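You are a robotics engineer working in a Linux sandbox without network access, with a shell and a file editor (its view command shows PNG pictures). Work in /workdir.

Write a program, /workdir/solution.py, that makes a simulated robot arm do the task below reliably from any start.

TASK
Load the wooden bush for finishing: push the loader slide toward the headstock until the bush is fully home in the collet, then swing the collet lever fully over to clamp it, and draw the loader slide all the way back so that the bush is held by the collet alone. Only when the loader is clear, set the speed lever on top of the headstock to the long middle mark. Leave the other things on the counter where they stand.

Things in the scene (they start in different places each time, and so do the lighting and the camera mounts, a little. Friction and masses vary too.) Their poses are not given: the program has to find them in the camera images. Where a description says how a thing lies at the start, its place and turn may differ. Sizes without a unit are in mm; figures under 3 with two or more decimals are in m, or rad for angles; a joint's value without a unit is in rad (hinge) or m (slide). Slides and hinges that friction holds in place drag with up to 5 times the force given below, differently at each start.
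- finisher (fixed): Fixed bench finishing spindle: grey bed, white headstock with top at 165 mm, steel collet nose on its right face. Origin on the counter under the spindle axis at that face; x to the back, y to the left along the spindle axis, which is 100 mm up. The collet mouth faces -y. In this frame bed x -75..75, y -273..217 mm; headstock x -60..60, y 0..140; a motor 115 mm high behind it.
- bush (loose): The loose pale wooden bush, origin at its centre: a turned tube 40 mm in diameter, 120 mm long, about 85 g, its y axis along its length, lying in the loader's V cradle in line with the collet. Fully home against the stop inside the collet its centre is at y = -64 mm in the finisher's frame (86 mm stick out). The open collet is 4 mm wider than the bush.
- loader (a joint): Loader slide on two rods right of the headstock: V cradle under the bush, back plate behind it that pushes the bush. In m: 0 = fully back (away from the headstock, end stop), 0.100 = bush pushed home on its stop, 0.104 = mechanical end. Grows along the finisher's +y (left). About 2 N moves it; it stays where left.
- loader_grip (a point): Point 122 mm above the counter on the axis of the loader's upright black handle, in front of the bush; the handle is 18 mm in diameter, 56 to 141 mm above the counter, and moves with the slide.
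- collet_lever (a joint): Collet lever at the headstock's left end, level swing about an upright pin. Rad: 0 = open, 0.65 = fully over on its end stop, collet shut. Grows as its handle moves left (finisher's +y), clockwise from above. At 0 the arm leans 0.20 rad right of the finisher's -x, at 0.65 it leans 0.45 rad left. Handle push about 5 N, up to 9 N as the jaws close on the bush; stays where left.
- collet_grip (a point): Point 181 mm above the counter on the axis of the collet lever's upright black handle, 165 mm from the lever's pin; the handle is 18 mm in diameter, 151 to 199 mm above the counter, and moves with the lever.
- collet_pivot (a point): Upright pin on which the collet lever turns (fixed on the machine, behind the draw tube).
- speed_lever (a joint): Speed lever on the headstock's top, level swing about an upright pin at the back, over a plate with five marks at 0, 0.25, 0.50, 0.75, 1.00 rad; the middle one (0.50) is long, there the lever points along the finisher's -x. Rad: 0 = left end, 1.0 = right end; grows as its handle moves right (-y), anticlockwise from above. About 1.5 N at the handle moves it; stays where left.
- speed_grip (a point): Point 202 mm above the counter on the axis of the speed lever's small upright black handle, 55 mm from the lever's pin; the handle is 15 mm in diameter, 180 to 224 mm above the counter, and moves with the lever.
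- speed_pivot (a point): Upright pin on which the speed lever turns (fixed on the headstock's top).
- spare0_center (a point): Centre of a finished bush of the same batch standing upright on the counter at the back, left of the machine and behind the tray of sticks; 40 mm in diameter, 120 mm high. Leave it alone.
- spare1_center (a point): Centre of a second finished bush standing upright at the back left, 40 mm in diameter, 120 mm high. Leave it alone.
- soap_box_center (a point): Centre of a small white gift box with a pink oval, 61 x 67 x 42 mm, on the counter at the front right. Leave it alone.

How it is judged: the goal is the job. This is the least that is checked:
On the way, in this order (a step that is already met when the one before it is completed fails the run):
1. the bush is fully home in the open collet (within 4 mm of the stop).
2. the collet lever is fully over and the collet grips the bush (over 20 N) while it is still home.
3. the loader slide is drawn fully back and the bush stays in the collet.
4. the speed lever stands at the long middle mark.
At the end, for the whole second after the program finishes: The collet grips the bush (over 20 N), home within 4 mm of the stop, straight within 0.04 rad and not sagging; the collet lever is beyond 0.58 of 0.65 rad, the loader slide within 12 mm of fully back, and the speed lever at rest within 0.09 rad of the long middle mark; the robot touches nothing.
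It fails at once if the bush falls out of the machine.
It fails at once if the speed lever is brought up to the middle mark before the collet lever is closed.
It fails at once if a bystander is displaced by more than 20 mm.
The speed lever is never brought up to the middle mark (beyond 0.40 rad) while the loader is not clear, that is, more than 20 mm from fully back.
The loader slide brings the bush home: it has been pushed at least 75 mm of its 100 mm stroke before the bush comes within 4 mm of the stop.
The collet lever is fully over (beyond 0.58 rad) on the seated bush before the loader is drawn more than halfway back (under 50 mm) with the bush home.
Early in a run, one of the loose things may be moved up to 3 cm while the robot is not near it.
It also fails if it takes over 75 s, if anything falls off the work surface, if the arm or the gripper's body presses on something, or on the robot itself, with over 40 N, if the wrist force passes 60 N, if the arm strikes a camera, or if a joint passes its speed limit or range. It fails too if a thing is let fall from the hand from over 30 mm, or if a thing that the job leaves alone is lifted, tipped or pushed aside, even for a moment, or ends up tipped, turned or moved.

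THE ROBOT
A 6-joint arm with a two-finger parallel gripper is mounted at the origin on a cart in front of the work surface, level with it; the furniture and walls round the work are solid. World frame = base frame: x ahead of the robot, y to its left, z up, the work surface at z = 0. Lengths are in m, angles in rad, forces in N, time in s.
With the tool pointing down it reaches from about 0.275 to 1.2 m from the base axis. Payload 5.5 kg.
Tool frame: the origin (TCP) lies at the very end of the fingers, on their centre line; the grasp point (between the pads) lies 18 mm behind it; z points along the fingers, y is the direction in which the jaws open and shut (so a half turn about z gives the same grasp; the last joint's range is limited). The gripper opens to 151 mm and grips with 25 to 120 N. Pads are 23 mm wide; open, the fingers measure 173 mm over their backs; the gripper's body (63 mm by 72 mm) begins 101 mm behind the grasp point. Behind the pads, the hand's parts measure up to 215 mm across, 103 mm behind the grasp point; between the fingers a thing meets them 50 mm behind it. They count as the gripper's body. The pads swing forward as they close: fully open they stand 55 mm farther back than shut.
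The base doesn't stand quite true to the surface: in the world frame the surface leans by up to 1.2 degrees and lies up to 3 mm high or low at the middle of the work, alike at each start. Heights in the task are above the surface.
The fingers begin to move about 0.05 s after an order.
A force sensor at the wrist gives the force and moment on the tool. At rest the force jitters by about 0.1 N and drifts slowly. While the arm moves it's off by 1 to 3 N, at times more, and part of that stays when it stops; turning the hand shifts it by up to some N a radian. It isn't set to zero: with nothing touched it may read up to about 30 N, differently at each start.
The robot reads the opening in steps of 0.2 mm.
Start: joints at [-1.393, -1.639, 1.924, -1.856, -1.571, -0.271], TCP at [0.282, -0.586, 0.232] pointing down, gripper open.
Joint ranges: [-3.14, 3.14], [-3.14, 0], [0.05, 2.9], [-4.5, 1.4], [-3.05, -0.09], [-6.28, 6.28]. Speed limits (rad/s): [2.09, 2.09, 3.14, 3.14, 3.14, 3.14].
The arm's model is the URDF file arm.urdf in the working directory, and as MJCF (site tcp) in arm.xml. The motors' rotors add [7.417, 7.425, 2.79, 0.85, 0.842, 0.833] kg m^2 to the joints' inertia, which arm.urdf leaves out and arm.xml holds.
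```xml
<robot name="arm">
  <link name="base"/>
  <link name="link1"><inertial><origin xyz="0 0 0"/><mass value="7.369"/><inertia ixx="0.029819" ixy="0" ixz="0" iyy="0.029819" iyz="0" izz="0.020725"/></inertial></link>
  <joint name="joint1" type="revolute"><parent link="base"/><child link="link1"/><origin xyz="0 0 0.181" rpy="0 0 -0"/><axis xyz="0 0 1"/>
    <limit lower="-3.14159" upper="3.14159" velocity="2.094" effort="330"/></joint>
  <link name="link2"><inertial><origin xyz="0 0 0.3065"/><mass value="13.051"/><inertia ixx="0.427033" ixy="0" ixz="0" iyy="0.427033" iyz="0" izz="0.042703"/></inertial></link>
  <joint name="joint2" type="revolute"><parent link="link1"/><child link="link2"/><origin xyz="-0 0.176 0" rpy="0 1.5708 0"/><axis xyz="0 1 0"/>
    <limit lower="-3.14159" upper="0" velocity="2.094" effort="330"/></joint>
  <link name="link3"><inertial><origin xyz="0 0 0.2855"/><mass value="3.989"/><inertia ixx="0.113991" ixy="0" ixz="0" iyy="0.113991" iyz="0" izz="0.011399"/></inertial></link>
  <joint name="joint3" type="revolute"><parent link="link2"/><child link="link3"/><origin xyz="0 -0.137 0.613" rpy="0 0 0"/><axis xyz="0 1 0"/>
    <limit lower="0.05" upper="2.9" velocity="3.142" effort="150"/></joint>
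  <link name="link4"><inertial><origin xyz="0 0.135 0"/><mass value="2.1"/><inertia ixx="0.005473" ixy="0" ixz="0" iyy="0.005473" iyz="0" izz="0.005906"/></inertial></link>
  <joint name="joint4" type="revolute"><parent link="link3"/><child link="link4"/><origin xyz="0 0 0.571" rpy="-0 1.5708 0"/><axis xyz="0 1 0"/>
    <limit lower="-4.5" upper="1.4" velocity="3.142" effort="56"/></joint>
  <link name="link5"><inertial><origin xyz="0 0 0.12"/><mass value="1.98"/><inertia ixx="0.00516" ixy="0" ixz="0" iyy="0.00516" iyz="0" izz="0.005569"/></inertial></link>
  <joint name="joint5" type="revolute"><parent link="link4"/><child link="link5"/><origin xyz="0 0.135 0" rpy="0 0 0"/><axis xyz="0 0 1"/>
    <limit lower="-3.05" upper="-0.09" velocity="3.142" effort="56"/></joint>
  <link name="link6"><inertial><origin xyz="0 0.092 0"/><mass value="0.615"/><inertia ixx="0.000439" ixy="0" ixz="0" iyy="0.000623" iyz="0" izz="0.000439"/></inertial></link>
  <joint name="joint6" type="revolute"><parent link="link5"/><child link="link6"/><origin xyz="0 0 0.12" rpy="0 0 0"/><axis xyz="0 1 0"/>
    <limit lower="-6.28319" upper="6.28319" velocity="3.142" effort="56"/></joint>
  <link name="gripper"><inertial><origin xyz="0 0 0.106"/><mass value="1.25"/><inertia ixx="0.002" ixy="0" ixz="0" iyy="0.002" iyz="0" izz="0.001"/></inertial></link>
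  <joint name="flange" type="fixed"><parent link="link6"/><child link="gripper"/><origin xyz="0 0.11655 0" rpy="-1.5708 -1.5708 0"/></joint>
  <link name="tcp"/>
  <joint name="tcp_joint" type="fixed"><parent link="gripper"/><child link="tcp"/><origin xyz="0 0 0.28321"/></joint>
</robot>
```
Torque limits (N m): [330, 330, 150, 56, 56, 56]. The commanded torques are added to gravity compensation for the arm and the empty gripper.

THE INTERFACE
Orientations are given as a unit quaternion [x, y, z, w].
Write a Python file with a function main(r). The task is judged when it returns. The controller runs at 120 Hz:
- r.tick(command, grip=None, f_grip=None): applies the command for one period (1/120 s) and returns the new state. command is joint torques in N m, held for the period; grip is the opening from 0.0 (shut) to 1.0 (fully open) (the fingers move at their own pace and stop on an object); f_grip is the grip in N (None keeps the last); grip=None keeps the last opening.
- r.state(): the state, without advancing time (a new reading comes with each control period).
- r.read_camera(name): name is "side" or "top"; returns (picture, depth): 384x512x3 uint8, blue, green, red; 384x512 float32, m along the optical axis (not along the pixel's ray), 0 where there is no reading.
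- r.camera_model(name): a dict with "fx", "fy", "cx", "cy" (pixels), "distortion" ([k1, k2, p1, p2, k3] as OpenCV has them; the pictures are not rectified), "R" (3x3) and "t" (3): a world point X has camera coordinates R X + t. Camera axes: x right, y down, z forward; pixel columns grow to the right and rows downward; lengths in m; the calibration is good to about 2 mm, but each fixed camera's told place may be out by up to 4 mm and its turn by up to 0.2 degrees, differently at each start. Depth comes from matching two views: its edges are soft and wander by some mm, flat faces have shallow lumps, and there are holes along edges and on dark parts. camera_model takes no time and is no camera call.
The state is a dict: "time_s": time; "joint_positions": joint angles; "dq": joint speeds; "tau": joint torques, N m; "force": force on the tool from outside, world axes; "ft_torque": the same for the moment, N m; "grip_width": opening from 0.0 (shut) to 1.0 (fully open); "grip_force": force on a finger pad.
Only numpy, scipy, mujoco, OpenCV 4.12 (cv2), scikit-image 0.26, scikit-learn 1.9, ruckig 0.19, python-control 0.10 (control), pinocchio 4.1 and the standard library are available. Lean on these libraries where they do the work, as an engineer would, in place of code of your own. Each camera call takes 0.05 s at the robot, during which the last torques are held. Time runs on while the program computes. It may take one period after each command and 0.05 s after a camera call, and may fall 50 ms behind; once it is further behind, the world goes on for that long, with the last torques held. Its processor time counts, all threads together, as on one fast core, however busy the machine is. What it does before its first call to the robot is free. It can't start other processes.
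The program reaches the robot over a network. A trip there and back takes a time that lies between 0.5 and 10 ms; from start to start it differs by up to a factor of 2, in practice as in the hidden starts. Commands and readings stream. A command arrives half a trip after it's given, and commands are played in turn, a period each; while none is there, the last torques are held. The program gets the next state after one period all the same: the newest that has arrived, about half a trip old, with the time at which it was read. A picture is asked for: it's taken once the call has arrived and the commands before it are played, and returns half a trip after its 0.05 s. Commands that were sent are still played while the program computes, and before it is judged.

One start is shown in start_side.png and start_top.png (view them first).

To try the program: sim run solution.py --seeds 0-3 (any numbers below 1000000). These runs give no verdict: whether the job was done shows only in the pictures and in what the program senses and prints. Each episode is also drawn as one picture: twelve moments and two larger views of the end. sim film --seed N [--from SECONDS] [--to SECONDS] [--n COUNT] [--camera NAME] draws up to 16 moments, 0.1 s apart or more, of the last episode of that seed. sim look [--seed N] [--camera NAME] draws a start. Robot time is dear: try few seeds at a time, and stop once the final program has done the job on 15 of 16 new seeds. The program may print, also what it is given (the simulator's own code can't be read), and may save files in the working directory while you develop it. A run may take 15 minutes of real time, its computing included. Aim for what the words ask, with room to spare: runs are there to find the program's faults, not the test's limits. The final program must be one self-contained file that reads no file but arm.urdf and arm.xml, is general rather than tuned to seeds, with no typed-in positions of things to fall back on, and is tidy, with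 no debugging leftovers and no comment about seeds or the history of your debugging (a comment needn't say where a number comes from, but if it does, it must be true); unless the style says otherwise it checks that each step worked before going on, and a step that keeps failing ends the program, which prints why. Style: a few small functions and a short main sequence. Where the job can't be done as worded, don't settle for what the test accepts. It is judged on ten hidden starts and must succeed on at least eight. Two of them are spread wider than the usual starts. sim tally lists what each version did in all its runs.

View /workdir/start_side.png

View /workdir/start_top.png

```bash
cd /workdir; ls -la; cat arm.xml; sim --help; nproc
```

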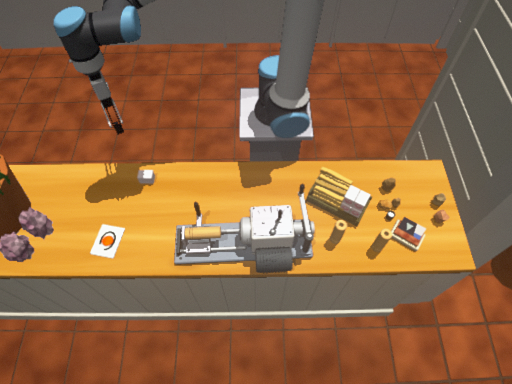

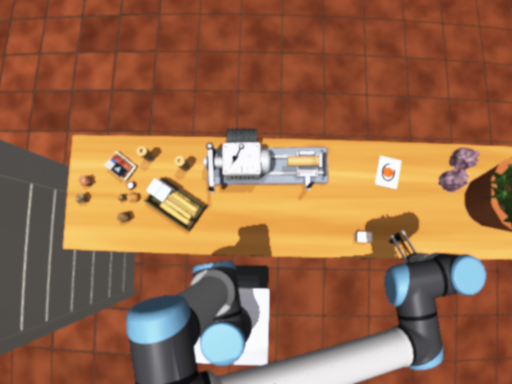

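```text
total 516
drwxr-xr-x  3 agent agent   4096 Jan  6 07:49 .
drwxr-xr-x 23 root  root    4096 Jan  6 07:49 ..
-rw-r--r--  1 agent agent   2863 Jan  1  1970 arm.urdf
-rw-r--r--  1 agent agent   1917 Jan  1  1970 arm.xml
drwxr-xr-x  2 agent agent   4096 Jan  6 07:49 pics
-rw-r--r--  1 agent agent 290284 Jan  1  1970 start_side.png
-rw-r--r--  1 agent agent 213445 Jan  1  1970 start_top.png
<mujoco model="arm">
  <compiler angle="radian" eulerseq="XYZ"/>
  <worldbody>
    <body name="link1" pos="0 0 0.181" euler="0 0 -0">
      <joint name="joint1" axis="0 0 1" range="-3.14159 3.14159" armature="7.42"/>
      <inertial pos="0 0 0" mass="7.369" fullinertia="0.029819 0.029819 0.020725 0 0 0"/>
      <body name="link2" pos="-0 0.176 0" euler="0 1.5708 0">
        <joint name="joint2" axis="0 1 0" range="-3.14159 0" armature="7.43"/>
        <inertial pos="0 0 0.3065" mass="13.051" fullinertia="0.427033 0.427033 0.042703 0 0 0"/>
        <body name="link3" pos="0 -0.137 0.613" euler="0 0 0">
          <joint name="joint3" axis="0 1 0" range="0.05 2.9" armature="2.79"/>
          <inertial pos="0 0 0.2855" mass="3.989" fullinertia="0.113991 0.113991 0.011399 0 0 0"/>
          <body name="link4" pos="0 0 0.571" euler="-0 1.5708 0">
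            <joint name="joint4" axis="0 1 0" range="-4.5 1.4" armature="0.85"/>
            <inertial pos="0 0.135 0" mass="2.1" fullinertia="0.005473 0.005473 0.005906 0 0 0"/>
            <body name="link5" pos="0 0.135 0" euler="0 0 0">
              <joint name="joint5" axis="0 0 1" range="-3.05 -0.09" armature="0.842"/>
              <inertial pos="0 0 0.12" mass="1.98" fullinertia="0.00516 0.00516 0.005569 0 0 0"/>
              <body name="link6" pos="0 0 0.12" euler="0 0 0">
                <joint name="joint6" axis="0 1 0" range="-6.28319 6.28319" armature="0.833"/>
                <inertial pos="0 0.092 0" mass="0.615" fullinertia="0.000439 0.000623 0.000439 0 0 0"/>
                <body name="gripper" pos="0 0.11655 0" euler="-1.5708 -1.5708 0">
                  <inertial pos="0 0 0.106" mass="1.25" diaginertia="0.002 0.002 0.001"/>
                  <site name="tcp" pos="0 0 0.28321"/>
                </body>
              </body>
            </body>
          </body>
        </body>
      </body>
    </body>
  </worldbody>
</mujoco>usage: sim [-h] {run,look,film,tally} ...

positional arguments:
  {run,look,film,tally}

options:
  -h, --help            show this help message and exit
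4
```

```bash
cd /workdir; sim run --help; sim look --help; sim film --help; mkdir -p data; cat > cap.py <<'E'
import numpy as np, pickle, time, os
def main(r):
    d={'s':r.state()}
    for c in ('side','top'):
        d[c]=dict(model=r.camera_model(c),frames=[r.read_camera(c) for _ in range(4)])
    d['s2']=r.state()
    n=len(os.listdir('data'))
    pickle.dump(d,open('data/c%d_%d.pkl'%(n,os.getpid()),'wb'))
    print(n,d['s'],d['s2']['time_s'],d['side']['model'],d['top']['model'])
E
sim run cap.py --seeds 0-5; ls data pics
```

```text
usage: sim run [-h] [--seeds SEEDS] [--film] program

positional arguments:
  program

options:
  -h, --help     show this help message and exit
  --seeds SEEDS
  --film
usage: sim look [-h] [--seed SEED] [--camera CAMERA]

options:
  -h, --help       show this help message and exit
  --seed SEED
  --camera CAMERA
usage: sim film [-h] [--seed SEED] [--from START] [--to STOP] [--n N]
                [--camera CAMERA]

options:
  -h, --help       show this help message and exit
  --seed SEED
  --from START
  --to STOP
  --n N
  --camera CAMERA
seed 0: ran (1.71 s)
  peaks (forces smoothed over 0.04 s; joint_speed as a share of its limit): {'wrist_N': 0.5, 'joint_speed': 0.0}
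  printed:
    3 {'time_s': 0.0, 'joint_positions': array([-1.39299369, -1.63833293,  1.92515807, -1.85599087, -1.5707954 ,
           -0.27100414]), 'dq': array([ 8.58908280e-04, -4.90778087e-04, -1.73177140e-03, -7.22887811e-04,
           -1.42420340e-03, -5.63605316e-05]), 'tau': array([-8.39358216e-01, -4.03786072e+01, -4.71695233e+01, -4.54785044e+00,
           -6.97306783e-02,  9.78830404e-03]), 'force': array([ 3.05487865,  5.61764904, -9.39336996]), 'ft_torque': array([ 0.17592747, -0.01547538,  0.04858256]), 'grip_force': 0.0, 'grip_width': 1.00053050397878} 0.4083 {'fx': 377.89598303587536, 'fy': 377.89598303587536, 'cx': 259.2419043628508, 'cy': 192.70026540775757, 'distortion': array([-0.06126198,  0.        ,  0.        ,  0.        ,  0.        ]), 'R': array([[ 0.02309556,  0.99972972, -0.00266094],
           [ 0.86902646, -0.02139175, -0.49430295],
           [-0.49422627,  0.00910378, -0.86928564]]), 't': array([ 0.09735145, -0.37385398,  1.68235299])} {'fx': 369.4996267846202, 'fy': 369.4996267846202, 'cx': 255.44685483160833, 'cy': 191.22021996416487, 'distortion': array([-0.10273969,  0.        ,  0.        ,  0.        ,  0.        ]), 'R': array([[ 0.0040654 , -0.99998951, -0.00210898],
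           [-0.98861662, -0.00370195, -0.150411  ],
           [ 0.15040161,  0.00269646, -0.9886213 ]]), 't': array([-0.08121174,  0.54173025,  1.42265968])}
seed 1: ran (1.71 s)
  peaks (forces smoothed over 0.04 s; joint_speed as a share of its limit): {'wrist_N': 0.5, 'joint_speed': 0.0}
  printed:
    0 {'time_s': 0.0, 'joint_positions': array([-1.39299177, -1.63833117,  1.92515539, -1.85599278, -1.57079486,
           -0.27099906]), 'dq': array([-3.18987476e-04,  3.39556271e-04, -1.48054654e-03, -8.48666199e-05,
            1.85351281e-03,  1.42987341e-03]), 'tau': array([-8.34041081e-01, -4.04107599e+01, -4.71573878e+01, -4.54420911e+00,
           -4.26357407e-02,  2.28138311e-02]), 'force': array([ 0.76643471, -5.53644445, -2.42709038]), 'ft_torque': array([0.01735438, 0.00633719, 0.00033975]), 'grip_force': 0.0, 'grip_width': 1.00053050397878} 0.4083 {'fx': 377.89598303587536, 'fy': 377.89598303587536, 'cx': 259.2419043628508, 'cy': 192.70026540775757, 'distortion': array([-0.06126198,  0.        ,  0.        ,  0.        ,  0.        ]), 'R': array([[ 3.26289833e-03,  9.99993383e-01, -1.60871566e-03],
           [ 8.71145703e-01, -3.63238126e-03, -4.91011171e-01],
           [-4.91013765e-01,  2.00693799e-04, -8.71151790e-01]]), 't': array([ 0.11380887, -0.3817483 ,  1.70865845])} {'fx': 369.4996267846202, 'fy': 369.4996267846202, 'cx': 255.44685483160833, 'cy': 191.22021996416487, 'distortion': array([-0.10273969,  0.        ,  0.        ,  0.        ,  0.        ]), 'R': array([[-1.93512446e-02, -9.99812409e-01,  8.21800818e-04],
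           [-9.91743608e-01,  1.90908439e-02, -1.26807553e-01],
           [ 1.26768076e-01, -3.26889968e-03, -9.91926998e-01]]), 't': array([-0.08940302,  0.51165291,  1.43148552])}
seed 2: ran (1.71 s)
  peaks (forces smoothed over 0.04 s; joint_speed as a share of its limit): {'wrist_N': 0.5, 'joint_speed': 0.0}
  printed:
    2 {'time_s': 0.0, 'joint_positions': array([-1.39298919, -1.63833111,  1.92515663, -1.85599105, -1.57079694,
           -0.27099752]), 'dq': array([-0.0005314 , -0.00072392,  0.00105717,  0.00060059,  0.00102817,
           -0.00130883]), 'tau': array([-8.39270132e-01, -4.04323733e+01, -4.71704815e+01, -4.54833924e+00,
           -6.75058205e-02, -1.76817041e-02]), 'force': array([-0.23067469, -1.96093573, -8.1092987 ]), 'ft_torque': array([ 0.05834267, -0.11773833,  0.02766063]), 'grip_force': 0.0, 'grip_width': 1.00053050397878} 0.4083 {'fx': 377.89598303587536, 'fy': 377.89598303587536, 'cx': 259.2419043628508, 'cy': 192.70026540775757, 'distortion': array([-0.06126198,  0.        ,  0.        ,  0.        ,  0.        ]), 'R': array([[ 0.0609739 ,  0.99813844, -0.00135865],
           [ 0.86984296, -0.05380414, -0.4903859 ],
           [-0.48954612,  0.02871893, -0.87150434]]), 't': array([ 0.05164149, -0.3937491 ,  1.70860799])} {'fx': 369.4996267846202, 'fy': 369.4996267846202, 'cx': 255.44685483160833, 'cy': 191.22021996416487, 'distortion': array([-0.10273969,  0.        ,  0.        ,  0.        ,  0.        ]), 'R': array([[-0.0287591 , -0.99952759, -0.01083987],
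           [-0.98886966,  0.0300328 , -0.14572176],
           [ 0.14597847,  0.00652839, -0.98926623]]), 't': array([-0.07586324,  0.52803312,  1.45061865])}
seed 3: ran (1.71 s)
  peaks (forces smoothed over 0.04 s; joint_speed as a share of its limit): {'wrist_N': 0.5, 'joint_speed': 0.0}
  printed:
    1 {'time_s': 0.0, 'joint_positions': array([-1.39299105, -1.63833145,  1.92515471, -1.85599127, -1.57079227,
           -0.27100007]), 'dq': array([-0.00081191,  0.00089035,  0.0001604 ,  0.00093966, -0.00034043,
           -0.00090883]), 'tau': array([-8.59792110e-01, -4.04686859e+01, -4.71760054e+01, -4.52083081e+00,
           -5.59353465e-02, -3.53573276e-03]), 'force': array([2.70658344, 0.11410473, 0.49688925]), 'ft_torque': array([-0.00715666, -0.0348641 ,  0.02543487]), 'grip_force': 0.0, 'grip_width': 1.00053050397878} 0.4083 {'fx': 377.89598303587536, 'fy': 377.89598303587536, 'cx': 259.2419043628508, 'cy': 192.70026540775757, 'distortion': array([-0.06126198,  0.        ,  0.        ,  0.        ,  0.        ]), 'R': array([[ 0.03385199,  0.99931421,  0.01500521],
           [ 0.87892674, -0.02262015, -0.47642011],
           [-0.47575396,  0.02931625, -0.87908971]]), 't': array([ 0.06661434, -0.40115642,  1.68815498])} {'fx': 369.4996267846202, 'fy': 369.4996267846202, 'cx': 255.44685483160833, 'cy': 191.22021996416487, 'distortion': array([-0.10273969,  0.        ,  0.        ,  0.        ,  0.        ]), 'R': array([[-0.01237258, -0.99987854, -0.00947755],
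           [-0.99091355,  0.01353006, -0.13381804],
           [ 0.13393002,  0.00773576, -0.9909606 ]]), 't': array([-0.08338786,  0.52386301,  1.45062303])}
seed 4: ran (1.71 s)
  peaks (forces smoothed over 0.04 s; joint_speed as a share of its limit): {'wrist_N': 0.5, 'joint_speed': 0.0}
  printed:
    5 {'time_s': 0.0, 'joint_positions': array([-1.39299132, -1.63833109,  1.92515608, -1.85598973, -1.57079446,
           -0.2710002 ]), 'dq': array([-0.00017902,  0.00044264, -0.0005105 , -0.00077429, -0.00079011,
            0.00034882]), 'tau': array([-8.43546238e-01, -4.04513978e+01, -4.71761153e+01, -4.53861575e+00,
           -8.94338880e-02, -1.34371043e-02]), 'force': array([-6.87782207, -0.68894634, -2.01508283]), 'ft_torque': array([-0.03135974,  0.18720904,  0.05251023]), 'grip_force': 0.0, 'grip_width': 1.00053050397878} 0.4083 {'fx': 377.89598303587536, 'fy': 377.89598303587536, 'cx': 259.2419043628508, 'cy': 192.70026540775757, 'distortion': array([-0.06126198,  0.        ,  0.        ,  0.        ,  0.        ]), 'R': array([[-3.31391086e-02,  9.99286680e-01,  1.81088402e-02],
           [ 8.75179467e-01,  3.77639024e-02, -4.82322287e-01],
           [-4.82662097e-01, -1.35245534e-04, -8.75806646e-01]]), 't': array([ 0.12838018, -0.3833898 ,  1.6998932 ])} {'fx': 369.4996267846202, 'fy': 369.4996267846202, 'cx': 255.44685483160833, 'cy': 191.22021996416487, 'distortion': array([-0.10273969,  0.        ,  0.        ,  0.        ,  0.        ]), 'R': array([[-3.14763594e-02, -9.99504433e-01, -3.58021378e-04],
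           [-9.87862527e-01,  3.11642409e-02, -1.52172331e-01],
           [ 1.52108077e-01, -4.43615509e-03, -9.88353911e-01]]), 't': array([-0.08512537,  0.55067385,  1.41509958])}
seed 5: ran (1.71 s)
  peaks (forces smoothed over 0.04 s; joint_speed as a share of its limit): {'wrist_N': 0.5, 'joint_speed': 0.0}
  printed:
    4 {'time_s': 0.0, 'joint_positions': array([-1.39299091, -1.63833313,  1.92515559, -1.85599419, -1.57079409,
           -0.27100262]), 'dq': array([ 4.69987736e-04,  1.83695297e-03, -8.56429835e-04, -1.53425992e-03,
            5.21035327e-04, -8.31419924e-05]), 'tau': array([-8.41120909e-01, -4.04963368e+01, -4.72006743e+01, -4.52731452e+00,
           -9.60147873e-02,  1.13958404e-02]), 'force': array([ 1.17991151, -6.56905954, -1.32263159]), 'ft_torque': array([-0.4570468 , -0.04855726, -0.17307379]), 'grip_force': 0.0, 'grip_width': 1.00053050397878} 0.4083 {'fx': 377.89598303587536, 'fy': 377.89598303587536, 'cx': 259.2419043628508, 'cy': 192.70026540775757, 'distortion': array([-0.06126198,  0.        ,  0.        ,  0.        ,  0.        ]), 'R': array([[ 0.07373394,  0.99727104, -0.00371125],
           [ 0.86070469, -0.06551564, -0.5048714 ],
           [-0.50373678,  0.03403187, -0.86318659]]), 't': array([ 0.04263618, -0.37751125,  1.71069914])} {'fx': 369.4996267846202, 'fy': 369.4996267846202, 'cx': 255.44685483160833, 'cy': 191.22021996416487, 'distortion': array([-0.10273969,  0.        ,  0.        ,  0.        ,  0.        ]), 'R': array([[-1.83893802e-02, -9.99825131e-01, -3.39677536e-03],
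           [-9.87390071e-01,  1.86947284e-02, -1.57198458e-01],
           [ 1.57234470e-01,  4.63160047e-04, -9.87561191e-01]]), 't': array([-0.08489114,  0.53484573,  1.44546377])}
6 run
data:
c0_947.pkl
c1_948.pkl
c2_949.pkl
c3_945.pkl
c4_993.pkl
c5_990.pkl

pics:
```

```bash
cd /workdir; cat > view.py <<'E'
import numpy as np,pickle,glob,cv2
fs=sorted(glob.glob('data/c*.pkl'))
def proj(m,X):
    K=np.array([[m['fx'],0,m['cx']],[0,m['fy'],m['cy']],[0,0,1]])
    return cv2.projectPoints(np.asarray(X,float).reshape(-1,3),cv2.Rodrigues(m['R'])[0],m['t'],K,m['distortion'])[0].reshape(-1,2)
def cloud(m,dep):
    K=np.array([[m['fx'],0,m['cx']],[0,m['fy'],m['cy']],[0,0,1]])
    v,u=np.mgrid[:384,:512]
    n=cv2.undistortPoints(np.c_[u.ravel(),v.ravel()].astype(float)[:,None],K,m['distortion']).reshape(384,512,2)
    P=np.dstack([n,np.ones((384,512))])*dep[...,None]
    return (P-m['t'])@m['R']
if __name__=='__main__':
  for c in ('side','top'):
    rows=[]
    for f in fs[:3]:
        d=pickle.load(open(f,'rb'))[c]
        im,dep=d['frames'][0]
        u,v=proj(d['model'],[0.7,-0.1,0.1])[0].astype(int)
        P=cloud(d['model'],dep)
        z=cv2.applyColorMap(np.clip((P[...,2]+0.01)/0.25*255,0,255).astype(np.uint8),cv2.COLORMAP_TURBO); z[dep==0]=0
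        rows.append(np.hstack([cv2.resize(a[v-50:v+50,u-95:u+95],None,fx=5,fy=5,interpolation=i) for a,i in ((im,cv2.INTER_CUBIC),(z,0))]))
    cv2.imwrite('v_%s.png'%c,np.vstack(rows))
E
python3 view.py; sim look --seed 0; sim look --seed 0 --camera foo; ls pics
```

View /workdir/v_side.png

View /workdir/v_top.png

```text
picture: /workdir/pics/look_1.png
look_1.png
refused: cameras: side, top
```

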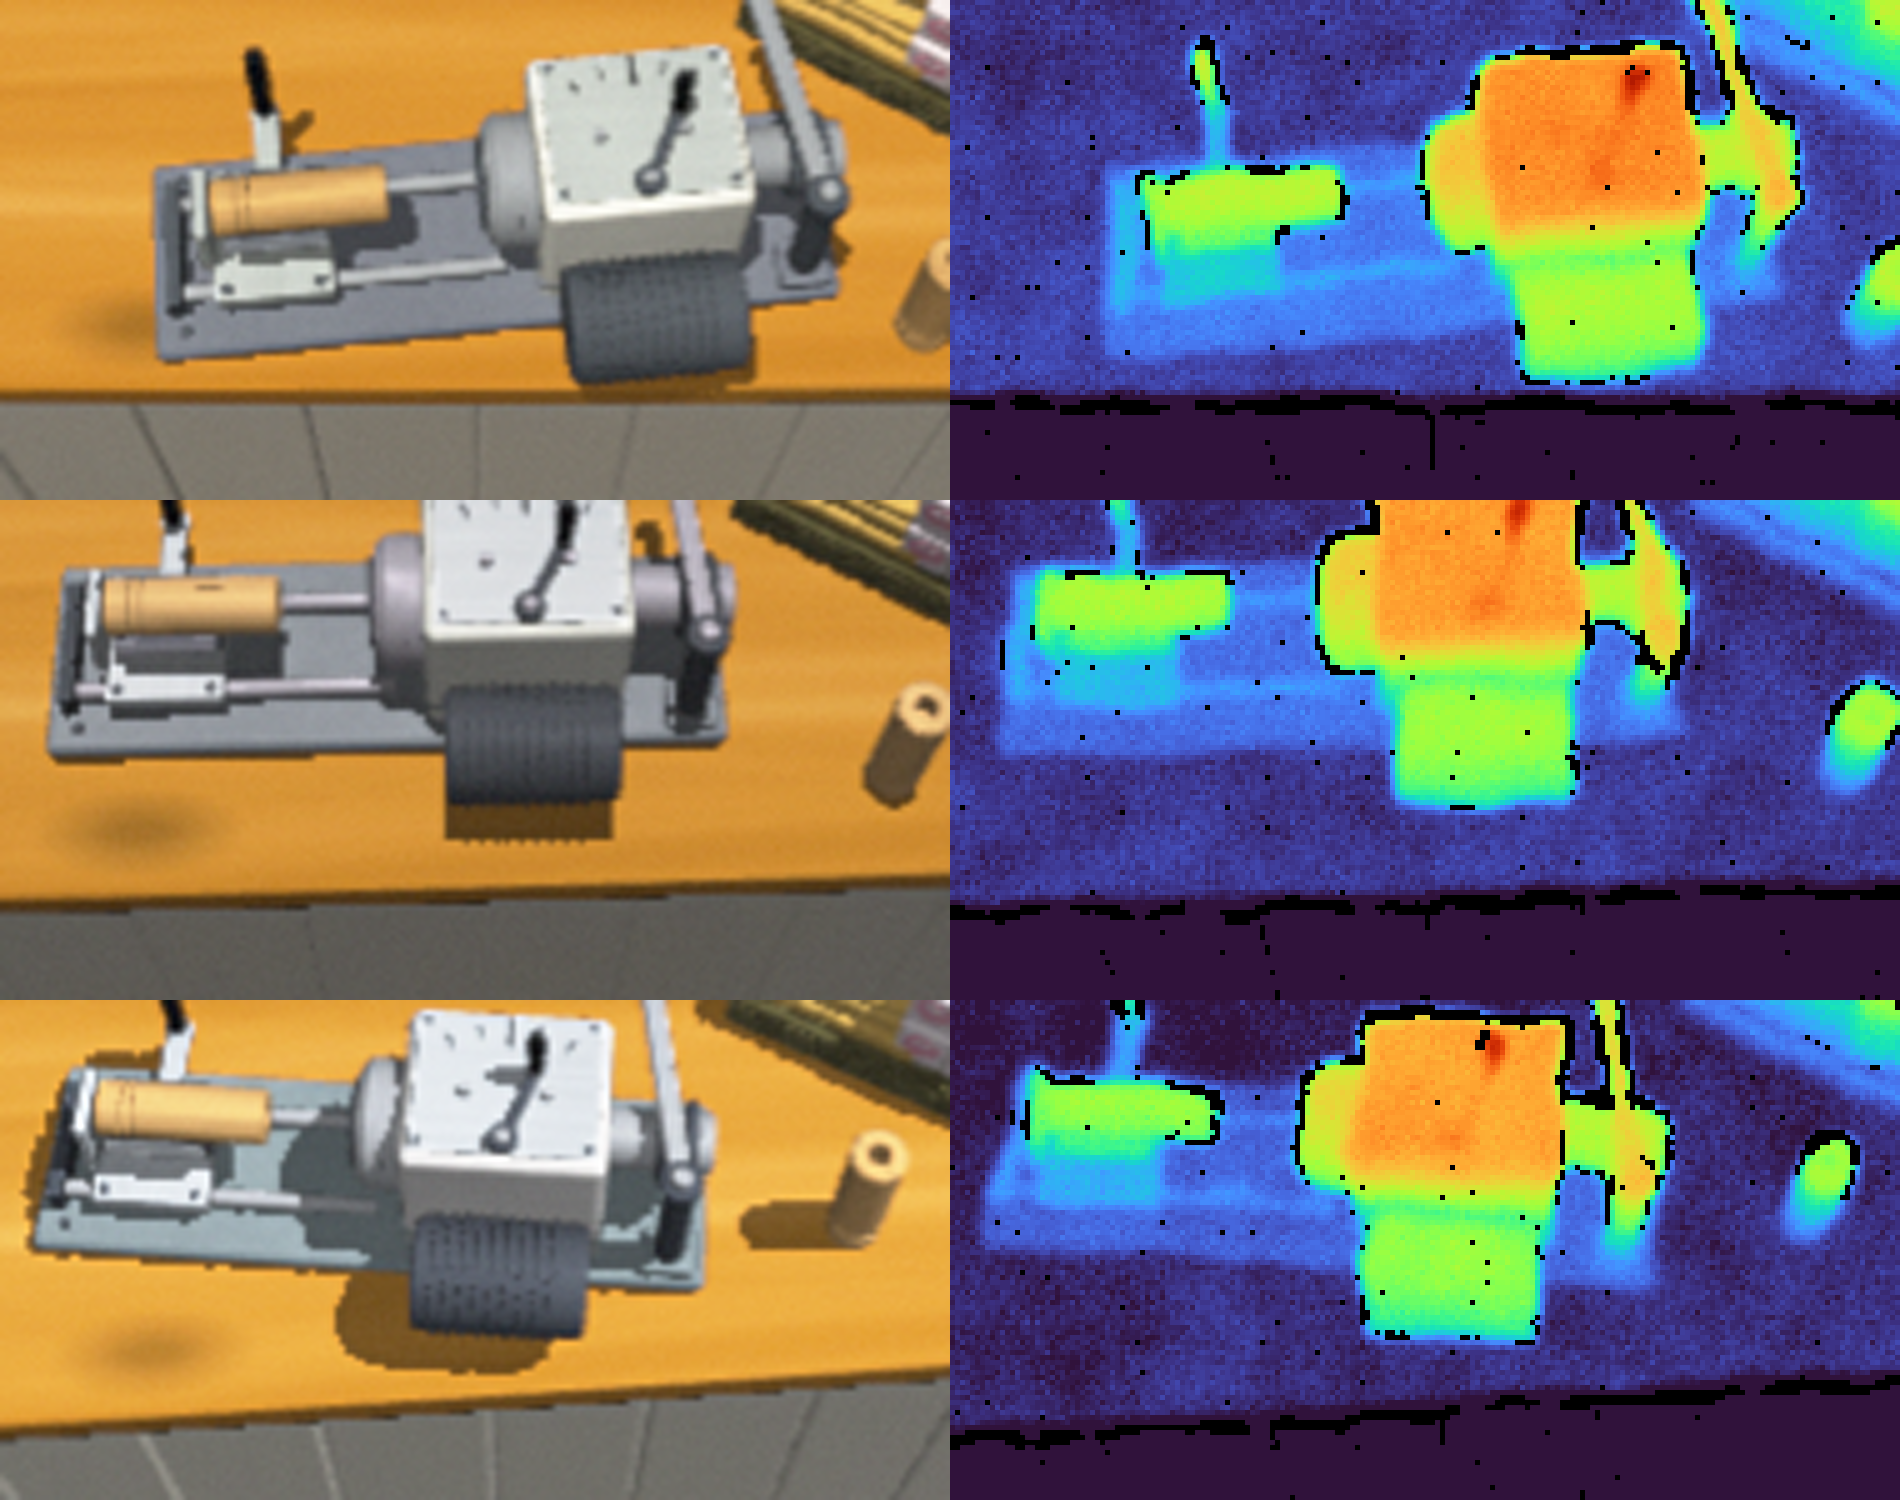

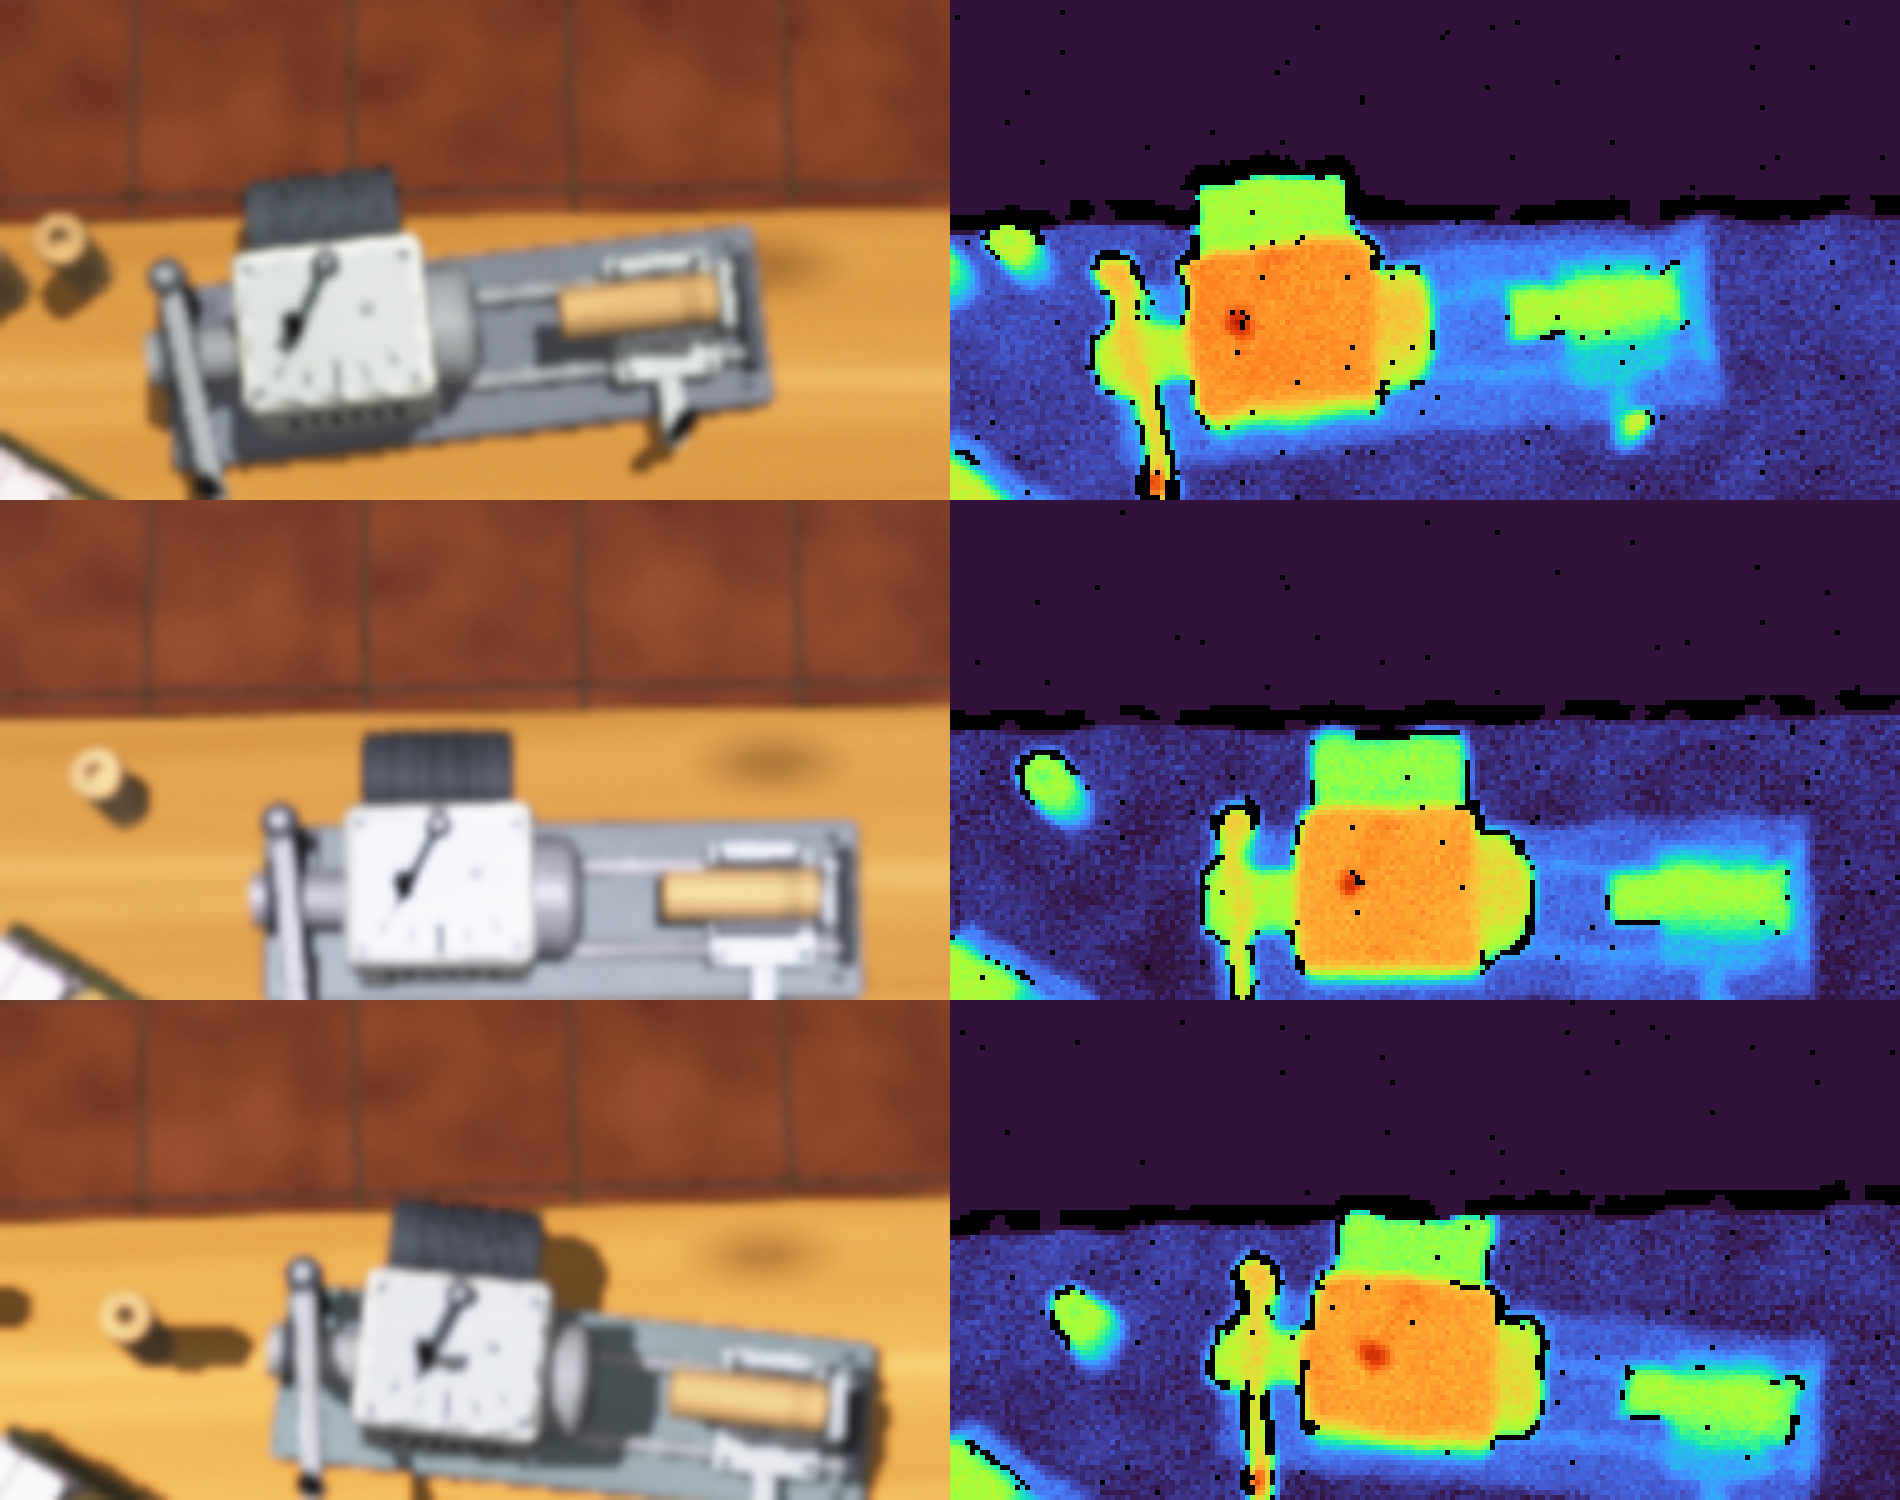

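```bash
cd /workdir; cat > per.py <<'E'
import numpy as np,pickle,glob,cv2,time
from scipy import ndimage, optimize
from scipy.spatial.transform import Rotation as Rot
from view import proj,cloud,fs
def plane(P):
    p=P[(abs(P[...,2])<0.04)&(P[...,0]>0.35)&(abs(P[...,1])<0.7)][::5]
    A=np.c_[p[:,:2],np.ones(len(p))]
    k=np.ones(len(p),bool)
    for tol in (.015,.008,.005,.005,.005):
        c=np.linalg.lstsq(A[k],p[k,2],rcond=None)[0]; k=abs(A@c-p[:,2])<tol
    return c
def frame(c,x,y,yaw):
    n=np.array([-c[0],-c[1],1]);n/=np.linalg.norm(n)
    ey=np.cross(n,[np.cos(yaw),np.sin(yaw),0]);ey/=np.linalg.norm(ey)
    return np.c_[np.cross(ey,n),ey,n],np.array([x,y,c@[x,y,1]])
def coarse(P,c):
    h=P[...,2]-P[...,:2]@c[:2]-c[2]
    lab,n=ndimage.label(ndimage.binary_opening(abs(h-.165)<.012,iterations=2))
    best=None
    for i in range(1,n+1):
        p=P[lab==i]
        (x,y),s,a=cv2.minAreaRect(p[:,:2].astype(np.float32))
        e=np.abs(np.sort(s)-[.12,.14]).sum()
        if best is None or e<best[0]: best=(e,np.array([x,y]),s,np.median(h[lab==i]))
    ctr=best[1]
    d=P[abs(h-.11)<.02][:,:2]-ctr
    r=np.linalg.norm(d,axis=1)
    d=d[(r>.15)&(r<.32)&(d[:,1]<-abs(d[:,0]))]
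    yaw=np.median(np.arctan2(d[:,0],-d[:,1]))
    return np.r_[ctr-.07*np.array([-np.sin(yaw),np.cos(yaw)]),yaw],best
if __name__=='__main__':
  acc={}
  for f in fs:
    D=pickle.load(open(f,'rb'))
    for cam in ('side','top'):
        d=D[cam];m=d['model']
        im=np.mean([x[0] for x in d['frames']],0).astype(np.float32)
        dep=np.median([x[1] for x in d['frames']],0)
        P=cloud(m,dep);c=plane(P)
        p,b=coarse(P,c)
        print(f,cam,c.round(4),p.round(4),np.round(b[2],3),b[3].round(4))
        R,o=frame(c,*p)
        X,Y=np.mgrid[.13:-.16:-.0005,.28:-.31:-.0005]
        for z in (.02,.165):
            uv=proj(m,np.c_[X.ravel(),Y.ravel(),np.full(X.size,z)]@R.T+o).reshape(*X.shape,2).astype(np.float32)
            acc.setdefault((cam,z),[]).append(cv2.remap(im,uv,None,cv2.INTER_CUBIC))
  def grid(a):
    a=a.clip(0,255).astype(np.uint8).copy()
    for x in np.arange(-150,130,50): cv2.line(a,(0,int(130-x)*2),(20,int(130-x)*2),(0,0,255)); cv2.putText(a,str(x),(22,int(130-x)*2+4),0,.4,(0,0,255))
    for y in np.arange(-300,280,50): cv2.line(a,(int(280-y)*2,0),(int(280-y)*2,20),(0,0,255)); cv2.putText(a,str(y),(int(280-y)*2-10,32),0,.4,(0,0,255))
    return a
  for cam in ('side','top'):
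    cv2.imwrite('o_%s.png'%cam,np.vstack([grid(np.mean(acc[cam,z],0)) for z in (.02,.165)]))
E
python3 per.py
```

View /workdir/o_side.png

View /workdir/o_top.png

```text
data/c0_947.pkl side [ 0.0184  0.0035 -0.0054] [ 0.6472 -0.0654  0.1341] [0.119 0.142] 0.1671
data/c0_947.pkl top [ 0.0217  0.0062 -0.0076] [ 0.637  -0.0631  0.0814] [0.117 0.138] 0.1664
data/c1_948.pkl side [ 0.0168  0.001  -0.0087] [ 0.5886 -0.1365  0.0317] [0.134 0.118] 0.1665
data/c1_948.pkl top [ 0.0189  0.0016 -0.0134] [ 0.582  -0.1381 -0.0128] [0.134 0.115] 0.1687
data/c2_949.pkl side [ 0.0213  0.0081 -0.0149] [ 0.6025 -0.147  -0.1111] [0.141 0.116] 0.1672
data/c2_949.pkl top [ 0.0235  0.006  -0.0149] [ 0.5944 -0.1489 -0.1477] [0.146 0.118] 0.1675
data/c3_945.pkl side [ 0.0155  0.0061 -0.01  ] [ 0.5314 -0.145  -0.1131] [0.139 0.12 ] 0.1666
data/c3_945.pkl top [ 0.0201  0.0046 -0.0099] [ 0.5312 -0.1474 -0.1629] [0.141 0.119] 0.1666
data/c4_993.pkl side [ 0.0185  0.0058 -0.0049] [ 0.6327 -0.1631 -0.0536] [0.144 0.118] 0.1676
data/c4_993.pkl top [ 0.0216  0.0046 -0.0136] [ 0.6234 -0.1612 -0.1073] [0.143 0.117] 0.1661
data/c5_990.pkl side [ 0.0171  0.0064 -0.0103] [ 0.5707 -0.1727 -0.1116] [0.137 0.116] 0.1673
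data/c5_990.pkl top [ 0.0181  0.0038 -0.0139] [ 0.5625 -0.1718 -0.1542] [0.138 0.118] 0.1673
```

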